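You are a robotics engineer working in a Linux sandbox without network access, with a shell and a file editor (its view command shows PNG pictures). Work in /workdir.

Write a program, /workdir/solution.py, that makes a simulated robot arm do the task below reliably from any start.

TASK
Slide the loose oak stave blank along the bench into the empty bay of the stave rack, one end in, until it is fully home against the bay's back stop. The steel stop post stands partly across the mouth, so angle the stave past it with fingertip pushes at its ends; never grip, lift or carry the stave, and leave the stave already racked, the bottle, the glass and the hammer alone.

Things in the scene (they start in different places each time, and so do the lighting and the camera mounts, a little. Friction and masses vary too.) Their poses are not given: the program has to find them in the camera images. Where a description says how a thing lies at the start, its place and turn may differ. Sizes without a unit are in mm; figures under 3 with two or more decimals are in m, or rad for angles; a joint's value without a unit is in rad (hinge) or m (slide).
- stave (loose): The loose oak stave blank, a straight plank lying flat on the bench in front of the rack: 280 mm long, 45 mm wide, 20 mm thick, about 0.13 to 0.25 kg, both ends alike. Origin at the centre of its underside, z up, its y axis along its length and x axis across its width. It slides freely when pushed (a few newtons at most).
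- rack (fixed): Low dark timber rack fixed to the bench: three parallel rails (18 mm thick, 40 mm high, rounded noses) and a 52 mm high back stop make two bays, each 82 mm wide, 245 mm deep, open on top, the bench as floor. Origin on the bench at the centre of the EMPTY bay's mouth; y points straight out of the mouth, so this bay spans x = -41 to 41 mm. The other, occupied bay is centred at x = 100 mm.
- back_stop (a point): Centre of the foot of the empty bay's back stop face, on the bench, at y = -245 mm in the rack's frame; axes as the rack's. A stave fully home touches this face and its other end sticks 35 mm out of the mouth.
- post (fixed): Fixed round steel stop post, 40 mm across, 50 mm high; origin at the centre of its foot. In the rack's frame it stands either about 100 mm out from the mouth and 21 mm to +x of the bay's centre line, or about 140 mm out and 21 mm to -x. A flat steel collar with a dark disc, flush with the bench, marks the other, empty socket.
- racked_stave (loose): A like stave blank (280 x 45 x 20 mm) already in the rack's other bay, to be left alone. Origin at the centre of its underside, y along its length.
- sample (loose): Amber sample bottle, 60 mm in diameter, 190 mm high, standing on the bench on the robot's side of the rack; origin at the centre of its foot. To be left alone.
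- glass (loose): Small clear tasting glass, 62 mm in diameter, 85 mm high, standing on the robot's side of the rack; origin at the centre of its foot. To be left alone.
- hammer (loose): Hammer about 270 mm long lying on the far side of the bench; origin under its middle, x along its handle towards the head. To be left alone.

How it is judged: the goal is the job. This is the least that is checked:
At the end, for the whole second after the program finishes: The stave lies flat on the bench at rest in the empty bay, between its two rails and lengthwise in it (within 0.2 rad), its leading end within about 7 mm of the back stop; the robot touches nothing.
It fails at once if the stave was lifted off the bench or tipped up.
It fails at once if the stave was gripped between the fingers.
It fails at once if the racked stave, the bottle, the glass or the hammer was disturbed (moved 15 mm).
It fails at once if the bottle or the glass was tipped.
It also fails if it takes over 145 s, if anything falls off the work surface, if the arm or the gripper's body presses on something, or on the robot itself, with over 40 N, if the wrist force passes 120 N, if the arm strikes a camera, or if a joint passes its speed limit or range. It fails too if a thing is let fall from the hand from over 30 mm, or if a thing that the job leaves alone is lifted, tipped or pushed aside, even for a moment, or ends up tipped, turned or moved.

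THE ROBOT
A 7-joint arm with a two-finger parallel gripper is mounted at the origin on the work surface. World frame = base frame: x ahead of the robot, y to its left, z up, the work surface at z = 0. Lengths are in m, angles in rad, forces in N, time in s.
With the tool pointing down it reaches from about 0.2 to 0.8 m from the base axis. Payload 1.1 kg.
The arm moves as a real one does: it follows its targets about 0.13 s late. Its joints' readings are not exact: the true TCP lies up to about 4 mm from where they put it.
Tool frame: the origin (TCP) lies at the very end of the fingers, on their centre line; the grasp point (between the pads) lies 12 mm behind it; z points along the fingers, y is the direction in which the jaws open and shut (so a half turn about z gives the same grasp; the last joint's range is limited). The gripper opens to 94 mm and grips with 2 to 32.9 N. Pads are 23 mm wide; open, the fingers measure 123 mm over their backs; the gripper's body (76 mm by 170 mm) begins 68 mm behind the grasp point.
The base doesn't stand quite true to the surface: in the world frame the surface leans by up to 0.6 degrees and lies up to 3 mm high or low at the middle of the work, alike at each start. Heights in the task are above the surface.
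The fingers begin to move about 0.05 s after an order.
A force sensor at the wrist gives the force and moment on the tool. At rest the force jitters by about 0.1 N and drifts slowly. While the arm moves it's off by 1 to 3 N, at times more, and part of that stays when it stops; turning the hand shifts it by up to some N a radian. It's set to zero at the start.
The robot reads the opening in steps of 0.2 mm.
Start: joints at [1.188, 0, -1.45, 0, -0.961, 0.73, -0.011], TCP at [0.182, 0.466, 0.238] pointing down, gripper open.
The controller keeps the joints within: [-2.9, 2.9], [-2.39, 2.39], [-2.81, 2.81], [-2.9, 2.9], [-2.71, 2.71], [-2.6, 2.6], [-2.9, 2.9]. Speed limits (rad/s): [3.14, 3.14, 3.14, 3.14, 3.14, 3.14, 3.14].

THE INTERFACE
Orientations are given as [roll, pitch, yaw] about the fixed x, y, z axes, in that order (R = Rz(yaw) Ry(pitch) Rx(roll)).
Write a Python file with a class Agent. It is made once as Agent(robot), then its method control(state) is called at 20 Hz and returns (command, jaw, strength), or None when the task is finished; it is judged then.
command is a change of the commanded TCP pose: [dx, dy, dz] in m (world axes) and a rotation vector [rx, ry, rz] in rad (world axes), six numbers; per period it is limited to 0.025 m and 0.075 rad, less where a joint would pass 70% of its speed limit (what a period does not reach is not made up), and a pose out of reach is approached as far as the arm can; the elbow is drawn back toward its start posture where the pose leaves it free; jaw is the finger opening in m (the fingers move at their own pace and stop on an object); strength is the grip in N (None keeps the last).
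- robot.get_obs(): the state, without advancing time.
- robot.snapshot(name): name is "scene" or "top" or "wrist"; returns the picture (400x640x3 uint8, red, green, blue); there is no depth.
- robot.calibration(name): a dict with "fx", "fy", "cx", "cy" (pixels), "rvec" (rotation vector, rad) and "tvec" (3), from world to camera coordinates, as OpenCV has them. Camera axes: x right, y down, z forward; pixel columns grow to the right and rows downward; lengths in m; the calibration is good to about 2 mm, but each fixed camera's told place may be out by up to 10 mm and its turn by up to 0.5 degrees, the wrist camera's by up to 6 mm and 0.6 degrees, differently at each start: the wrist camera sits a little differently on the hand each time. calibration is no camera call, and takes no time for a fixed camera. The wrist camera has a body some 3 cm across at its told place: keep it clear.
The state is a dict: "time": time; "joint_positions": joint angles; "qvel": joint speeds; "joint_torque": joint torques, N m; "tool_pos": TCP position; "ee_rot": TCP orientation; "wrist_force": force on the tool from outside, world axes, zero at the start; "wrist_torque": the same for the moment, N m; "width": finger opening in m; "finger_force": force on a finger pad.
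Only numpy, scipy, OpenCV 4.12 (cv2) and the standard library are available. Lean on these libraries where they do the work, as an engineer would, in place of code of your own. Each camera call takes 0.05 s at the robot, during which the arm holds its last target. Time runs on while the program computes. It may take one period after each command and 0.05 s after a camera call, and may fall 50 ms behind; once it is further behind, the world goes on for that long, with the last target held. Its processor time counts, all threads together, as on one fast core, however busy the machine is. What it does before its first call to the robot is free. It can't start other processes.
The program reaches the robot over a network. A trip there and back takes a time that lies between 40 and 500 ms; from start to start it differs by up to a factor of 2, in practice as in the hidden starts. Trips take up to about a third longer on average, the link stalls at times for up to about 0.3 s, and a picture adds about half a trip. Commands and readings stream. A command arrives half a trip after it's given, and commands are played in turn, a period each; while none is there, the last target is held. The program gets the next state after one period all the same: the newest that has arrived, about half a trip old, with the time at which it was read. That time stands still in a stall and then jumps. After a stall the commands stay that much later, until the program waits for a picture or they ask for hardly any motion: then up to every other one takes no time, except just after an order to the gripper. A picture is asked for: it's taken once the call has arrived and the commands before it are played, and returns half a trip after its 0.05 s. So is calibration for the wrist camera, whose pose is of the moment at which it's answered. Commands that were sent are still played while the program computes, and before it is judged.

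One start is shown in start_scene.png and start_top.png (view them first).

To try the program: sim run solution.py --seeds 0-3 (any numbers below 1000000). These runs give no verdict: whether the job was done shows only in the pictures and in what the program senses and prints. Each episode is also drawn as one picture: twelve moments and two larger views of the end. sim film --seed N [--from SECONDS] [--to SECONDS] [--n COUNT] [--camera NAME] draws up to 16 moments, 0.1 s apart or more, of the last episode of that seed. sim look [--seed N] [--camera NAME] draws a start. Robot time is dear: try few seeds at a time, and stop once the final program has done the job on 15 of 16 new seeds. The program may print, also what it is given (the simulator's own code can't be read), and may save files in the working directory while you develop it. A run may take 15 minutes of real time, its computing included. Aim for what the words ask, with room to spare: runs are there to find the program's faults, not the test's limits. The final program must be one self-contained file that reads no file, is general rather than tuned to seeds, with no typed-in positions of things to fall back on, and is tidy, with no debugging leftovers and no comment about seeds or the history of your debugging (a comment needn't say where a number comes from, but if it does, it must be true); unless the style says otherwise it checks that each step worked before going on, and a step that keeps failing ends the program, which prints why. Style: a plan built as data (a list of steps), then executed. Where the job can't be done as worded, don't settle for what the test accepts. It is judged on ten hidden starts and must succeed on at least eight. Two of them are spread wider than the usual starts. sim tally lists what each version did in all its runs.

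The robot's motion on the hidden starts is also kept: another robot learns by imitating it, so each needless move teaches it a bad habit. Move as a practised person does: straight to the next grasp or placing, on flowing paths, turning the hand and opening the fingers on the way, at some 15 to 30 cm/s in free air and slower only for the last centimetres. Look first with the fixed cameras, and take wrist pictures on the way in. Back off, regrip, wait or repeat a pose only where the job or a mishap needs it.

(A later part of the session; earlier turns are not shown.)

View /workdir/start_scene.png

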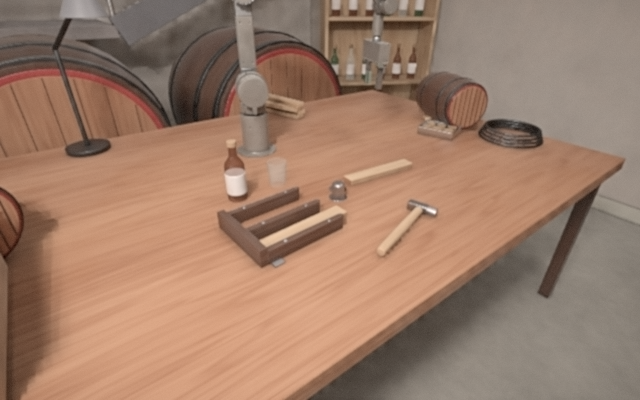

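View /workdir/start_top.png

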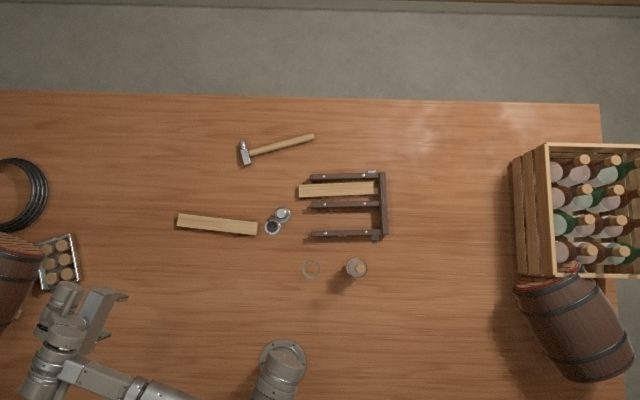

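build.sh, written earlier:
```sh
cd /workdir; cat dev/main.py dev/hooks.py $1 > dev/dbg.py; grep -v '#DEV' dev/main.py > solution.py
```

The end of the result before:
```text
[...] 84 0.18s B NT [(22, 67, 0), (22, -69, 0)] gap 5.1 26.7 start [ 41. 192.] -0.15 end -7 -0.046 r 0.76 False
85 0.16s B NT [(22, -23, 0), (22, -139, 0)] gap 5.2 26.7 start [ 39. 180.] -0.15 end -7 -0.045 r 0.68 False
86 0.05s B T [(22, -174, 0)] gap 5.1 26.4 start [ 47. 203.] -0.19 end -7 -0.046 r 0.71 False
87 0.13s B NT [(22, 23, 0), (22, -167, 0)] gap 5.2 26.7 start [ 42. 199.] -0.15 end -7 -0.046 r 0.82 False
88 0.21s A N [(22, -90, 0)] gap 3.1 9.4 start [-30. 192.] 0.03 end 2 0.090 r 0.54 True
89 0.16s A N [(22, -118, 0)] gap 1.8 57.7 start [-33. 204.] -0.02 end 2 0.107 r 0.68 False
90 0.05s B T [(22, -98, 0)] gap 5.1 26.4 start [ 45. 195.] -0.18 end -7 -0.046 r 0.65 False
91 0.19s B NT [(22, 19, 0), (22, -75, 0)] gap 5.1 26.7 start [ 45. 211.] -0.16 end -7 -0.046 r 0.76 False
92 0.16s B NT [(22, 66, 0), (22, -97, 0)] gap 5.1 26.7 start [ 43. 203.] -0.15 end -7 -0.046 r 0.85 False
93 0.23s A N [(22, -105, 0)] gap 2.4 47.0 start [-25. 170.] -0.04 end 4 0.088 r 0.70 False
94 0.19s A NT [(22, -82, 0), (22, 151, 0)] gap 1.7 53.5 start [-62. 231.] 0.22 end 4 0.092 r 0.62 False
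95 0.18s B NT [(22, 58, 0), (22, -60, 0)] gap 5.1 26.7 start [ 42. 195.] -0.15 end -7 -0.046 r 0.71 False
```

```bash
cd /workdir; python3 - <<'E'
s=open('dev/main.py').read()
a=s.index('def gaps(');b=s.index('def best_route')
s=s[:a]+'''def gaps(scene, track):
    """The stave's gaps at each pose: to the post and the rails' rounded ends, which
    its nose could run into; to the bay's walls; and to the loose things."""
    def to_discs(centres, radius):
        return box_distance(seen_from_track(track, centres), (HALF_WIDTH, HALF_LENGTH)) - radius

    fixed = [to_discs(scene.post[None], POST_RADIUS),
             to_discs(np.array([(x, -RAIL_RADIUS) for x in RAIL_XS[:2]]), RAIL_RADIUS)]
    walls = []
    for side in (-1, 1):
        x, y = track_points(track, (side * HALF_WIDTH, -HALF_LENGTH)).T
        walls.append(BAY_HALF_WIDTH - side * x + 2 * np.maximum(y + RAIL_RADIUS, 0))
    racked_end = np.array([(OTHER_BAY_X, 2 * HALF_LENGTH - BAY_DEPTH)])
    loose = [to_discs(scene.glassware, GLASS_RADIUS), to_discs(racked_end, HALF_WIDTH + 0.01),
             to_discs(scene.hammer, HEAD_HALF_SIZE[1]).min(1, keepdims=True)]
    return np.hstack(fixed), np.column_stack(walls), np.hstack(loose)


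@dataclass(frozen=True)
class Route:
    """A way home: sideways pushes, as (end, angle reached), and then the slide."""
    swings: list
    slide: np.ndarray
    cost: float         # grows with tight gaps and with steering
    passable: bool


'''+s[b:]
a=s.index('        fixed, loose = gaps(scene, np.vstack(swings');b=s.index('    # Start from a straight')
s=s[:a]+'''        fixed, walls, loose = gaps(scene, np.vstack(swings + [slide]))
        post = seen_from_track(slide, scene.post[None]) - BEHIND
        finger = box_distance(post, TIP_HALF_SIZE) - POST_RADIUS
        return 1000 * np.r_[np.maximum(0.011 - fixed, 0).ravel(),
                            0.5 * np.maximum(0.003 - walls, 0).ravel(),
                            2 * np.maximum(0.012 - loose, 0).ravel(),
                            np.maximum(0.014 - finger, 0).ravel(),
                            0.03 * choice[len(ends):], 0.06 * slide[-1, 2]]

'''+s[b:]
a=s.index('    choice = least_squares(costs');b=s.index('def side_contact')
s=s[:a]+'''    fit = least_squares(costs, np.r_[angles, np.zeros(6)], bounds=(-limits, limits),
                        method="dogbox", ftol=1e-3, max_nfev=12)
    # The stave may graze the post and the rails, but nothing loose.
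    fixed, walls, loose = gaps(scene, np.vstack(tracks(fit.x)))
    passable = fixed.min() > -0.003 and walls.min() > -0.012 and loose.min() > 0.0005
    return Route(list(zip(ends, fit.x)), tracks(fit.x)[-1], fit.cost, passable)


def choose_route(scene, stave):
    """The best route, with no more pushes than are worth their while."""
    orders = [(), (TAIL,)]
    if stave.outer((0, -HALF_LENGTH))[1] > 0:
        orders += [(NOSE,), (NOSE, TAIL), (TAIL, NOSE, TAIL)]
    routes = [route for ends in orders if (route := best_route(scene, stave, ends)).passable]
    if not routes:
        raise Failure("there is no way past the post into the bay without touching "
                      "a thing that is to be left alone")
    return min(routes, key=lambda route: route.cost + SWING_COST * len(route.swings))


'''+s[b:]
s=s.replace("    BEHIND = np.array([0, HALF_LENGTH + TIP_HALF_SIZE[1]])      # fingertips against the tail\n","").replace("self.BEHIND","BEHIND")
s=s.replace("GLASS_LEAN = 0.15\n","GLASS_LEAN = 0.15\nSWING_COST = 30\nBEHIND = np.array([0, HALF_LENGTH + TIP_HALF_SIZE[1]])      # fingertips against the tail\n")
open('dev/main.py','w').write(s)
t=open('dev/t_plan.py').read().replace("'gap %.1f %.1f'%(r.fixed_gap*1e3,r.loose_gap*1e3)","round(r.cost),[g.min(0)[:2]*1e3 for g in gaps(sc,r.slide)]").replace("Agent.BEHIND","BEHIND")
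open('dev/t_plan.py','w').write(t)
h=open('dev/hooks.py').read().replace("f,l=gaps","f,_,l=gaps");open('dev/hooks.py','w').write(h)
E
python3 dev/t_plan.py | awk 'NR<32||/^88|no way|^55/'; sh dev/build.sh; sim run dev/dbg.py --seeds 6-7
```

```text
0 0.23s B NT [(22, 54, 0), (22, -159, 0)] 124 [array([ 8., 19.]), array([-6., 10.]), array([152., 112.])] start [ 49. 235.] -0.17 end -10 -0.108 r 0.77 False
1 0.20s A T [(22, 37, 0)] 1273 [array([1., 5.]), array([ 7., -8.]), array([229., 100.])] start [-22. 188.] -0.06 end 8 0.135 r 0.67 False
2 0.19s A T [(22, 20, 0)] 835 [array([5., 6.]), array([  7., -12.]), array([170.,  80.])] start [-29. 188.] -0.01 end 9 0.153 r 0.66 False
3 0.20s A N [(22, -65, 0)] 769 [array([6., 6.]), array([  7., -11.]), array([100.,  20.])] start [-31. 185.] -0.01 end 10 0.147 r 0.55 True
4 0.21s B NT [(22, -21, 0), (22, -153, 0)] 130 [array([ 8., 19.]), array([-6., 10.]), array([120., 120.])] start [ 42. 193.] -0.17 end -10 -0.105 r 0.72 False
5 there is no way past the post into the bay without touching a thing that is to be left alone [-208. -196. -116.  -84.]
6 there is no way past the post into the bay without touching a thing that is to be left alone [-178. -224. -134. -102.]
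7 0.21s B NT [(22, 56, 0), (22, -101, 0)] 130 [array([ 8., 19.]), array([-6., 10.]), array([49., 75.])] start [ 42. 193.] -0.17 end -10 -0.105 r 0.67 False
8 0.21s B NT [(22, 16, 0), (22, -146, 0)] 129 [array([ 8., 19.]), array([-6., 10.]), array([197., 116.])] start [ 44. 200.] -0.17 end -10 -0.106 r 0.80 False
9 0.21s B T [(22, -170, 0)] 133 [array([ 8., 19.]), array([-6., 10.]), array([130., 106.])] start [ 39. 186.] -0.14 end -10 -0.105 r 0.66 False
10 0.20s B NT [(22, 10, 0), (22, -144, 0)] 128 [array([ 8., 19.]), array([-6., 10.]), array([114.,  94.])] start [ 44. 204.] -0.17 end -10 -0.106 r 0.70 False
11 0.20s B NT [(22, 90, 0), (22, -38, 0)] 130 [array([ 8., 18.]), array([-6., 10.]), array([136., 103.])] start [ 42. 189.] -0.17 end -10 -0.105 r 0.66 False
12 0.23s B NT [(22, 49, 0), (22, -72, 0)] 131 [array([ 8., 18.]), array([-6.,  9.]), array([92., 58.])] start [ 41. 183.] -0.17 end -10 -0.104 r 0.70 False
13 0.20s A N [(22, -91, 0)] 949 [array([4., 5.]), array([  6., -10.]), array([184.,  83.])] start [-28. 168.] -0.02 end 9 0.144 r 0.61 False
14 there is no way past the post into the bay without touching a thing that is to be left alone [-190. -170. -166.  -30.]
15 0.18s B N [(22, 87, 0)] 131 [array([ 8., 18.]), array([-6.,  9.]), array([102.,  80.])] start [ 40. 182.] -0.16 end -10 -0.104 r 0.70 False
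16 0.22s B NT [(22, -35, 0), (22, -134, 0)] 132 [array([ 8., 18.]), array([-6., 10.]), array([51., 46.])] start [ 40. 178.] -0.17 end -10 -0.104 r 0.68 False
17 0.20s B T [(22, -150, 0)] 139 [array([ 8., 18.]), array([-6., 10.]), array([217., 162.])] start [ 48. 187.] -0.22 end -10 -0.105 r 0.80 False
18 there is no way past the post into the bay without touching a thing that is to be left alone [-140. -180. -156.  -38.]
19 0.18s B NT [(22, 18, 0), (22, -121, 0)] 129 [array([ 8., 19.]), array([-6., 10.]), array([115.,  91.])] start [ 43. 199.] -0.17 end -10 -0.106 r 0.78 False
20 there is no way past the post into the bay without touching a thing that is to be left alone [-276. -140. -236.  -16.]
21 there is no way past the post into the bay without touching a thing that is to be left alone [-258. -148. -232.   24.]
22 there is no way past the post into the bay without touching a thing that is to be left alone [-306. -172. -218.   26.]
23 there is no way past the post into the bay without touching a thing that is to be left alone [-170. -138. -160.  106.]
24 0.20s B NT [(22, 14, 0), (22, -140, 0)] 126 [array([ 8., 19.]), array([-6.,  9.]), array([65., 78.])] start [ 47. 222.] -0.17 end -10 -0.108 r 0.63 False
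25 0.18s A T [(22, 75, 0)] 1292 [array([1., 5.]), array([ 6., -6.]), array([117.,  74.])] start [-22. 192.] -0.07 end 6 0.135 r 0.58 False
26 0.23s B NT [(22, 92, 0), (22, -57, 0)] 128 [array([ 8., 19.]), array([-6., 10.]), array([175., 150.])] start [ 44. 206.] -0.17 end -10 -0.106 r 0.78 False
27 0.22s B NT [(22, 92, 1), (22, -82, 0)] 128 [array([ 8., 19.]), array([-6., 10.]), array([185., 109.])] start [ 45. 206.] -0.17 end -10 -0.106 r 0.72 False
28 there is no way past the post into the bay without touching a thing that is to be left alone [-164. -266. -174. -110.]
29 0.20s B NT [(22, 22, 0), (22, -103, 0)] 126 [array([ 8., 19.]), array([-6., 10.]), array([110.,  93.])] start [ 47. 220.] -0.17 end -10 -0.107 r 0.78 False
30 0.23s B NT [(22, 40, 0), (22, -80, 0)] 126 [array([ 8., 19.]), array([-6., 10.]), array([64., 83.])] start [ 46. 217.] -0.17 end -10 -0.107 r 0.58 False
33 there is no way past the post into the bay without touching a thing that is to be left alone [-188. -164. -134.  -10.]
37 there is no way past the post into the bay without touching a thing that is to be left alone [-188. -112.  -62.   78.]
40 there is no way past the post into the bay without touching a thing that is to be left alone [-142. -108. -126.   70.]
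41 there is no way past the post into the bay without touching a thing that is to be left alone [-164. -168.  -70.   56.]
42 there is no way past the post into the bay without touching a thing that is to be left alone [-204.  -30. -144.  152.]
46 there is no way past the post into the bay without touching a thing that is to be left alone [-110.   86. -176. -114.]
47 there is no way past the post into the bay without touching a thing that is to be left alone [-238. -150. -160.  -44.]
49 there is no way past the post into the bay without touching a thing that is to be left alone [-274.  -80. -186.   16.]
50 there is no way past the post into the bay without touching a thing that is to be left alone [-214.   66. -244.  -18.]
51 there is no way past the post into the bay without touching a thing that is to be left alone [-182.  -24. -186.  100.]
53 there is no way past the post into the bay without touching a thing that is to be left alone [-242. -136. -140.   56.]
55 0.24s B N [(22, 85, 0)] 156 [array([ 8., 18.]), array([-6., 10.]), array([159., 171.])] start [ 34. 163.] -0.11 end -10 -0.102 r 0.73 False
56 there is no way past the post into the bay without touching a thing that is to be left alone [-122. -108.  -74.   84.]
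59 there is no way past the post into the bay without touching a thing that is to be left alone [-336. -212. -242.  -36.]
64 there is no way past the post into the bay without touching a thing that is to be left alone [-184.  -20. -214.   68.]
65 there is no way past the post into the bay without touching a thing that is to be left alone [-302. -168. -292.    8.]
66 there is no way past the post into the bay without touching a thing that is to be left alone [-242. -104. -256.   -4.]
70 there is no way past the post into the bay without touching a thing that is to be left alone [-206. -208. -134.  -74.]
72 there is no way past the post into the bay without touching a thing that is to be left alone [-126.  -70.  -58.   84.]
79 there is no way past the post into the bay without touching a thing that is to be left alone [-262.  -26. -224.   62.]
80 there is no way past the post into the bay without touching a thing that is to be left alone [-188.  -68. -122.  100.]
88 0.19s A TNT [(22, -154, 0), (22, -112, 0), (22, 200, 0)] 1508 [array([2., 8.]), array([ 9., -4.]), array([115.,  10.])] start [-43. 254.] 0.12 end 5 0.125 r 0.54 True
89 there is no way past the post into the bay without touching a thing that is to be left alone [-140. -210. -124.  -86.]
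93 there is no way past the post into the bay without touching a thing that is to be left alone [-332. -150. -202.   60.]
94 there is no way past the post into the bay without touching a thing that is to be left alone [-172. -122. -156.   14.]
seed 6: ran (4.03 s, 0.78 s of it while the program computed)
  peaks (forces smoothed over 0.04 s; joint_speed as a share of its limit): {'wrist_N': 0.02, 'joint_speed': 0.0}
  printed:
    rack [518.2 -42.7] -0.02 post [ 21. 100.] glass [-178. -224. -134. -102.] nose [ 68.3 184.9] tail [-21.5 450.1] ang 0.326
    Stopped: there is no way past the post into the bay without touching a thing that is to be left alone.
    data/run_356437.pkl
seed 7: ran (38.87 s, 1.23 s of it while the program computed)
  peaks (forces smoothed over 0.04 s; joint_speed as a share of its limit): {'wrist_N': 6.36, 'joint_speed': 0.25}
  printed:
    rack [ 446.  -153.8] -0.06 post [-21. 140.] glass [-118. -154. -128.   -4.] nose [-12.6 185.4] tail [-13.  465.4] ang 0.002
      2.3-  5.1 fly_in (-1,) Fmax 2.4 shift [ 4.6 -0.8] h 4.9 dang -0.003
      5.1-  6.8 swing ((-1, 1),) Fmax 1.4 
          top: nose [ 48.8 194. ] tail [-30.1 462.7] ang 0.286 | err nose [5.3 1.6] tail [-16.3   0.8] tips [-29.4 119.4] gap 47.8 134.5 seen 0.69
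      6.8-  8.9 change_ends ((1,),) Fmax 1.6 
      8.9- 11.2 swing ((1,),) Fmax 1.5 
          top: nose [ 10.4 199.5] tail [107.5 462.1] ang -0.354 | err nose [-36.4  -1.6] tail [ 7.5 -5. ] tips [-11.9 167. ] gap 46.7 138.5 seen 0.85
     11.2- 13.1 get_behind () Fmax 1.8 
    Step 'slide' did not work: the stave is not in line with the way past the post.
          top: nose [ 10.5 199.9] tail [107.6 462.5] ang -0.354 | err nose [-0.   0.4] tail [-0.1  0.4] tips [-11.6 166.7] gap 47.1 138.8 seen 1.00
     13.1- 14.3 back_off () Fmax 0.8 
     14.5- 16.6 fly_in (-1,) Fmax 1.5 shift [ 0.7 -1.6] h 0.7 dang -0.001
     16.6- 18.2 swing ((-1,),) Fmax 1.3 
          top: nose [ 47.3 190.3] tail [ 96.8 465.9] ang -0.178 | err nose [-0.   1.2] tail [-10.6   1. ] tips [ 11.4 162.1] gap 51.3 121.9 seen 0.90
     18.2- 20.7 get_behind () Fmax 2.5 
          top: nose [15.7 49.2] tail [ 75.9 322.6] ang -0.217 | err nose [-4.  -1.8] tail [ 2.5 -1.9] tips [  8.5 155.6] gap 12.9 30.4 seen 0.85
     20.7- 23.3 slide (0.045,) Fmax 3.0 
    Step 'slide' did not work: the stave is not in line with the way past the post.
          top: nose [16.  44.5] tail [ 72.9 318.7] ang -0.205 | err nose [ 1.3 -4.4] tail [-2.1 -4.5] tips [ 11.  159.8] gap 13.2 29.2 seen 0.93
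     23.3- 24.5 back_off () Fmax 0.7 
     24.7- 26.7 fly_in (-1,) Fmax 1.7 shift [-1.5 -0.2] h 0.4 dang -0.002
     26.7- 27.8 swing ((-1,),) Fmax 1.4 
          top: nose [16.5 44.3] tail [ 72.2 318.8] ang -0.200 | err nose [-2.3 -0.1] tail [-0.7 -0.1] tips [  0.6 163.6] gap 13.3 28.7 seen 0.84
     27.8- 30.4 get_behind () Fmax 1.9 
          top: nose [  -6.9 -148.5] tail [ 32.1 128.8] ang -0.140 | err nose [ 8.8 -0.3] tail [ 3.8 -0.3] tips [ -3.  153.9] gap 5.4 25.3 seen 0.70
     30.4- 33.5 slide (-0.15,) Fmax 4.5 
     33.5- 35.8 seat () Fmax 6.2 
          top: nose [ -11.  -245.6] tail [ 8.5 33.7] ang -0.070 | err nose [ 6.4 -0. ] tail [-1.9 -0.1] tips [ -0.4 162. ] gap 12.8 36.6 seen 0.65
     35.8- 37.4 withdraw () Fmax 7.0 
    The stave is home.
    data/run_314759.pkl
seed 7 drawn, picture: /workdir/pics/film_4_7.png
2 run
```

```bash
cd /workdir; cat > dev/show.py <<'E'
import sys,pickle,cv2,numpy as np
log,F=pickle.load(open(sys.argv[1],'rb'));out=[]
for im,(px,f),c,g,r in F:
    top=c[2][2]>1;k=2.5 if top else 1
    a=cv2.resize(im[...,::-1],None,fx=k,fy=k,interpolation=cv2.INTER_CUBIC)
    for q,ok in zip(px,f): cv2.circle(a,(int((q[0]+.5)*k),int((q[1]+.5)*k)),1,(0,255,0) if ok else (0,0,255),-1)
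    out.append(a[340:740,380:1020] if top else a)
while len(out)%3: out.append(out[0]*0)
cv2.imwrite('m.png',np.vstack([np.hstack(out[i:i+3]) for i in range(0,len(out),3)]))
E
python3 dev/show.py data/run_314759.pkl; python3 - <<'E'
import pickle,numpy as np
from scipy.optimize import least_squares
from scipy.spatial.transform import Rotation as R
np.set_printoptions(precision=2,suppress=True,linewidth=200)
log,F=pickle.load(open('/workdir/data/run_314759.pkl','rb'))
for i,(n,s,t) in enumerate(log):
    if 34<i<58 or (n in('seat','withdraw') and i%2): print(i,n,'%.2f'%s['time'],s['tool_pos']*1e3,(t[:3]-s['tool_pos'])*1e3,'%.3f'%abs(s['qvel']).max(),s['wrist_force'])
Q=np.array([l[1]['joint_positions'] for l in log]);P=np.array([l[1]['tool_pos'] for l in log])
print(Q.min(0),Q.max(0))
for i in range(0,len(Q),40):print(Q[i],np.hypot(*P[i,:2]),P[i,2])
E
```

View /workdir/m.png

View /workdir/pics/film_4_7.png

```text
35 fly_in 3.99 [308.01 239.72 133.03] [  82.6  -148.4   -54.74] 0.665 [ 1.24 -0.57 -0.26]
36 fly_in 4.08 [317.82 220.02 124.87] [  76.33 -135.04  -48.41] 0.676 [-0.15 -0.06 -0.71]
37 fly_in 4.12 [324.32 208.64 120.28] [  71.8  -127.2   -44.82] 0.681 [-0.96 -2.12 -0.52]
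38 fly_in 4.13 [325.45 206.76 119.6 ] [  71.45 -126.72  -44.53] 0.681 [-1.1  -1.42 -0.36]
39 fly_in 4.18 [332.18 195.45 115.82] [  64.88 -115.69  -40.82] 0.685 [-0.25 -1.22  0.29]
40 fly_in 4.23 [339.15 184.19 112.55] [  57.91 -104.42  -37.55] 0.685 [-0.13 -0.41  0.15]
41 fly_in 4.29 [347.25 170.97 108.37] [ 49.81 -91.2  -33.37] 0.685 [-0.28 -0.19  0.23]
42 fly_in 4.34 [353.95 159.5  104.35] [ 43.11 -79.73 -29.35] 0.683 [ 0.05 -0.38 -0.32]
43 swing 4.42 [363.87 142.03  98.14] [ 32.75 -61.75 -22.36] 0.677 [ 0.69 -1.35  0.55]
44 swing 5.19 [396.75  80.62  75.86] [ 0.59 -2.19 -0.77] 0.007 [-0.13 -0.5   0.21]
45 swing 5.27 [396.86  80.54  75.82] [ 1.98 -5.89 -2.84] 0.005 [-0.13 -0.5   0.41]
46 swing 5.32 [396.96  80.53  75.81] [  3.96 -11.16  -7.06] 0.003 [-0.32 -0.59  0.19]
47 swing 5.35 [396.97  80.46  75.79] [  6.13 -16.62 -13.41] 0.003 [-0.39 -0.63  0.15]
48 swing 5.40 [397.05  80.46  75.8 ] [  7.77 -20.98 -21.14] 0.002 [-0.21 -0.46  0.23]
49 swing 5.47 [397.08  80.41  75.81] [  8.71 -23.42 -29.  ] 0.003 [-0.15 -0.38  0.12]
50 swing 5.52 [397.12  80.41  75.8 ] [  9.06 -24.39 -36.07] 0.001 [-0.14 -0.43  0.2 ]
51 swing 5.57 [397.09  80.39  75.79] [  9.2  -24.67 -42.12] 0.001 [-0.28 -0.36  0.05]
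52 swing 5.62 [397.16  80.38  75.82] [  9.17 -24.71 -47.49] 0.008 [-0.25 -0.43  0.21]
53 swing 5.66 [397.21  80.22  75.77] [  9.25 -24.57 -52.24] 0.030 [-0.25 -0.21  0.03]
54 swing 5.71 [397.58  79.48  75.56] [  9.35 -23.85 -56.09] 0.084 [-0.27 -0.13  0.28]
55 swing 5.76 [398.71  77.65  74.77] [  9.24 -22.08 -58.27] 0.152 [-0.57  0.21  0.52]
56 swing 5.80 [400.36  75.06  73.39] [  9.22 -19.59 -58.64] 0.203 [-0.89  0.03  0.34]
57 swing 5.85 [403.31  70.95  70.74] [  8.54 -15.64 -56.71] 0.229 [-0.48 -0.61  0.64]
465 seat 33.60 [484.04 -13.61   9.28] [-0.45 -0.24  0.13] 0.002 [ 0.1  -0.03  0.19]
467 seat 33.67 [484.05 -13.63   9.28] [-2.43 -3.99  0.12] 0.002 [ 0.1  -0.11  0.08]
469 seat 33.76 [484.06 -13.63   9.3 ] [ -6.3  -11.51   0.11] 0.002 [ 0.09 -0.17  0.06]
471 seat 33.83 [484.06 -13.6    9.28] [-10.57 -20.5    0.12] 0.002 [ 0.22 -0.09  0.07]
473 seat 33.92 [484.06 -13.61   9.3 ] [-14.19 -29.79   0.1 ] 0.002 [ 0.12 -0.16  0.16]
475 seat 34.08 [484.05 -13.6    9.27] [-16.97 -39.38   0.14] 0.045 [ 0.16 -0.25  0.14]
477 seat 34.19 [483.37 -14.34   9.14] [-18.56 -48.38   0.26] 0.176 [-0.18  0.26  0.73]
479 seat 34.26 [481.71 -16.87   9.11] [-18.93 -55.51   0.29] 0.231 [-0.29  0.03  0.66]
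481 seat 34.36 [478.25 -23.47   9.14] [-17.25 -57.8    0.27] 0.282 [ 0.06 -0.18  0.08]
483 seat 34.49 [472.7  -35.43   9.16] [-13.12 -53.1    0.24] 0.276 [-0.47 -0.08 -0.35]
485 seat 34.60 [469.12 -45.84   9.29] [-10.6  -48.21   0.12] 0.257 [-0.14  0.21 -0.07]
487 seat 34.69 [466.73 -54.77   9.3 ] [ -8.98 -43.42   0.11] 0.243 [-0.1   0.06  0.11]
489 seat 34.72 [466.14 -57.22   9.27] [ -8.97 -44.14   0.13] 0.241 [ 0.46  0.43 -0.06]
491 seat 34.90 [462.51 -74.3    9.24] [ -5.81 -29.66   0.17] 0.204 [ 0.12 -0.09 -0.83]
493 seat 35.00 [460.83 -82.6    9.19] [ -4.47 -23.32   0.21] 0.178 [ 0.27  0.03 -0.02]
495 seat 35.08 [459.64 -88.49   9.17] [ -3.44 -18.29   0.24] 0.146 [-0.12 -0.34 -0.07]
497 seat 35.19 [458.45 -94.4    9.18] [ -2.27 -12.49   0.22] 0.108 [-0.46 -0.51 -0.3 ]
499 seat 35.23 [458.06 -96.22   9.18] [ -1.88 -10.67   0.23] 0.097 [-0.11 -0.48 -0.47]
501 seat 35.33 [457.37 -99.52   9.19] [-1.19 -7.37  0.22] 0.067 [-0.4  -0.49  0.15]
503 seat 35.48 [ 456.55 -103.23    9.19] [-0.37 -3.66  0.22] 0.053 [ 0.25 -0.28 -0.35]
505 seat 35.56 [ 456.14 -104.73    9.17] [ 0.04 -2.16  0.23] 0.048 [0.1  3.3  0.24]
507 seat 35.62 [ 456.18 -104.76    9.2 ] [-0.   -2.13  0.2 ] 0.028 [0.06 3.86 0.92]
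509 withdraw 35.77 [ 456.15 -104.79    9.18] [ 0.04 -2.02  0.23] 0.004 [0.22 5.6  1.68]
511 withdraw 35.89 [ 456.13 -104.79    9.17] [ 0.24 -0.91  1.02] 0.002 [0.21 5.68 1.56]
513 withdraw 35.98 [ 456.16 -104.8     9.19] [0.65 1.85 6.14] 0.001 [0.12 5.59 1.54]
515 withdraw 36.08 [ 456.11 -104.8     9.17] [ 1.1   4.34 19.41] 0.002 [0.19 5.62 1.59]
517 withdraw 36.20 [ 456.17 -104.82    9.21] [ 1.2   5.41 39.9 ] 0.001 [0.27 5.67 1.69]
519 withdraw 36.30 [ 456.09 -104.78    9.17] [ 1.33  5.68 64.78] 0.004 [0.75 5.38 1.27]
521 withdraw 36.36 [ 456.08 -104.78    9.2 ] [ 1.36  5.78 89.9 ] 0.005 [0.79 5.39 1.31]
523 withdraw 36.49 [ 455.57 -104.71    9.52] [  1.88   5.72 106.01] 0.054 [ 0.08  3.91 -0.9 ]
525 withdraw 36.57 [ 454.88 -104.61   11.55] [  2.56   5.62 108.65] 0.088 [ 0.02  1.48 -1.18]
527 withdraw 36.68 [ 451.98 -102.61   21.59] [ 5.46  3.62 98.81] 0.219 [-0.19 -0.55 -0.98]
[-0.24 -0.28 -2.   -0.   -1.01  0.36 -0.08] [ 1.19  0.62 -1.13  0.   -0.66  0.74  0.77]
[ 1.19  0.   -1.45  0.   -0.96  0.73 -0.01] 0.4995568636143825 0.2376640305526668
[ 0.48 -0.28 -1.95  0.   -1.    0.46  0.37] 0.3859403554489241 0.11254758230108587
[ 0.1   0.06 -1.88 -0.   -0.8   0.39 -0.  ] 0.4583914059792882 0.011928785497297392
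[ 0.58  0.14 -1.72 -0.   -0.81  0.47  0.39] 0.5041589935757462 0.046436369371110925
[ 0.49  0.47 -1.4  -0.   -0.7   0.57  0.74] 0.6156204295293987 0.013683218607913505
[ 0.47  0.45 -1.26 -0.   -0.75  0.69  0.76] 0.6344969092588247 0.09620245402041668
[ 0.16  0.05 -1.9  -0.   -0.82  0.37  0.56] 0.44972044312932147 0.006306921703418006
[ 0.46  0.48 -1.28  0.   -0.72  0.66  0.73] 0.6423961664420359 0.06808971431453656
[ 0.3   0.39 -1.52  0.   -0.73  0.51  0.55] 0.5810641552609789 0.009930176553394445
[-0.14 -0.1  -1.88  0.   -0.91  0.44  0.12] 0.4320993085053032 0.07582246219382074
[-0.11 -0.03 -1.87  0.   -0.87  0.43  0.15] 0.4501945530314833 0.05754578217764492
[ 0.25  0.28 -1.65 -0.   -0.75  0.46  0.48] 0.5405428911342676 0.00919870672530345
[-0.05  0.13 -1.82  0.   -0.79  0.4   0.14] 0.4805335093558432 0.00914736558281478
[-0.24  0.09 -1.86  0.   -0.8   0.39 -0.08] 0.4680061406912453 0.009207456483983086
```

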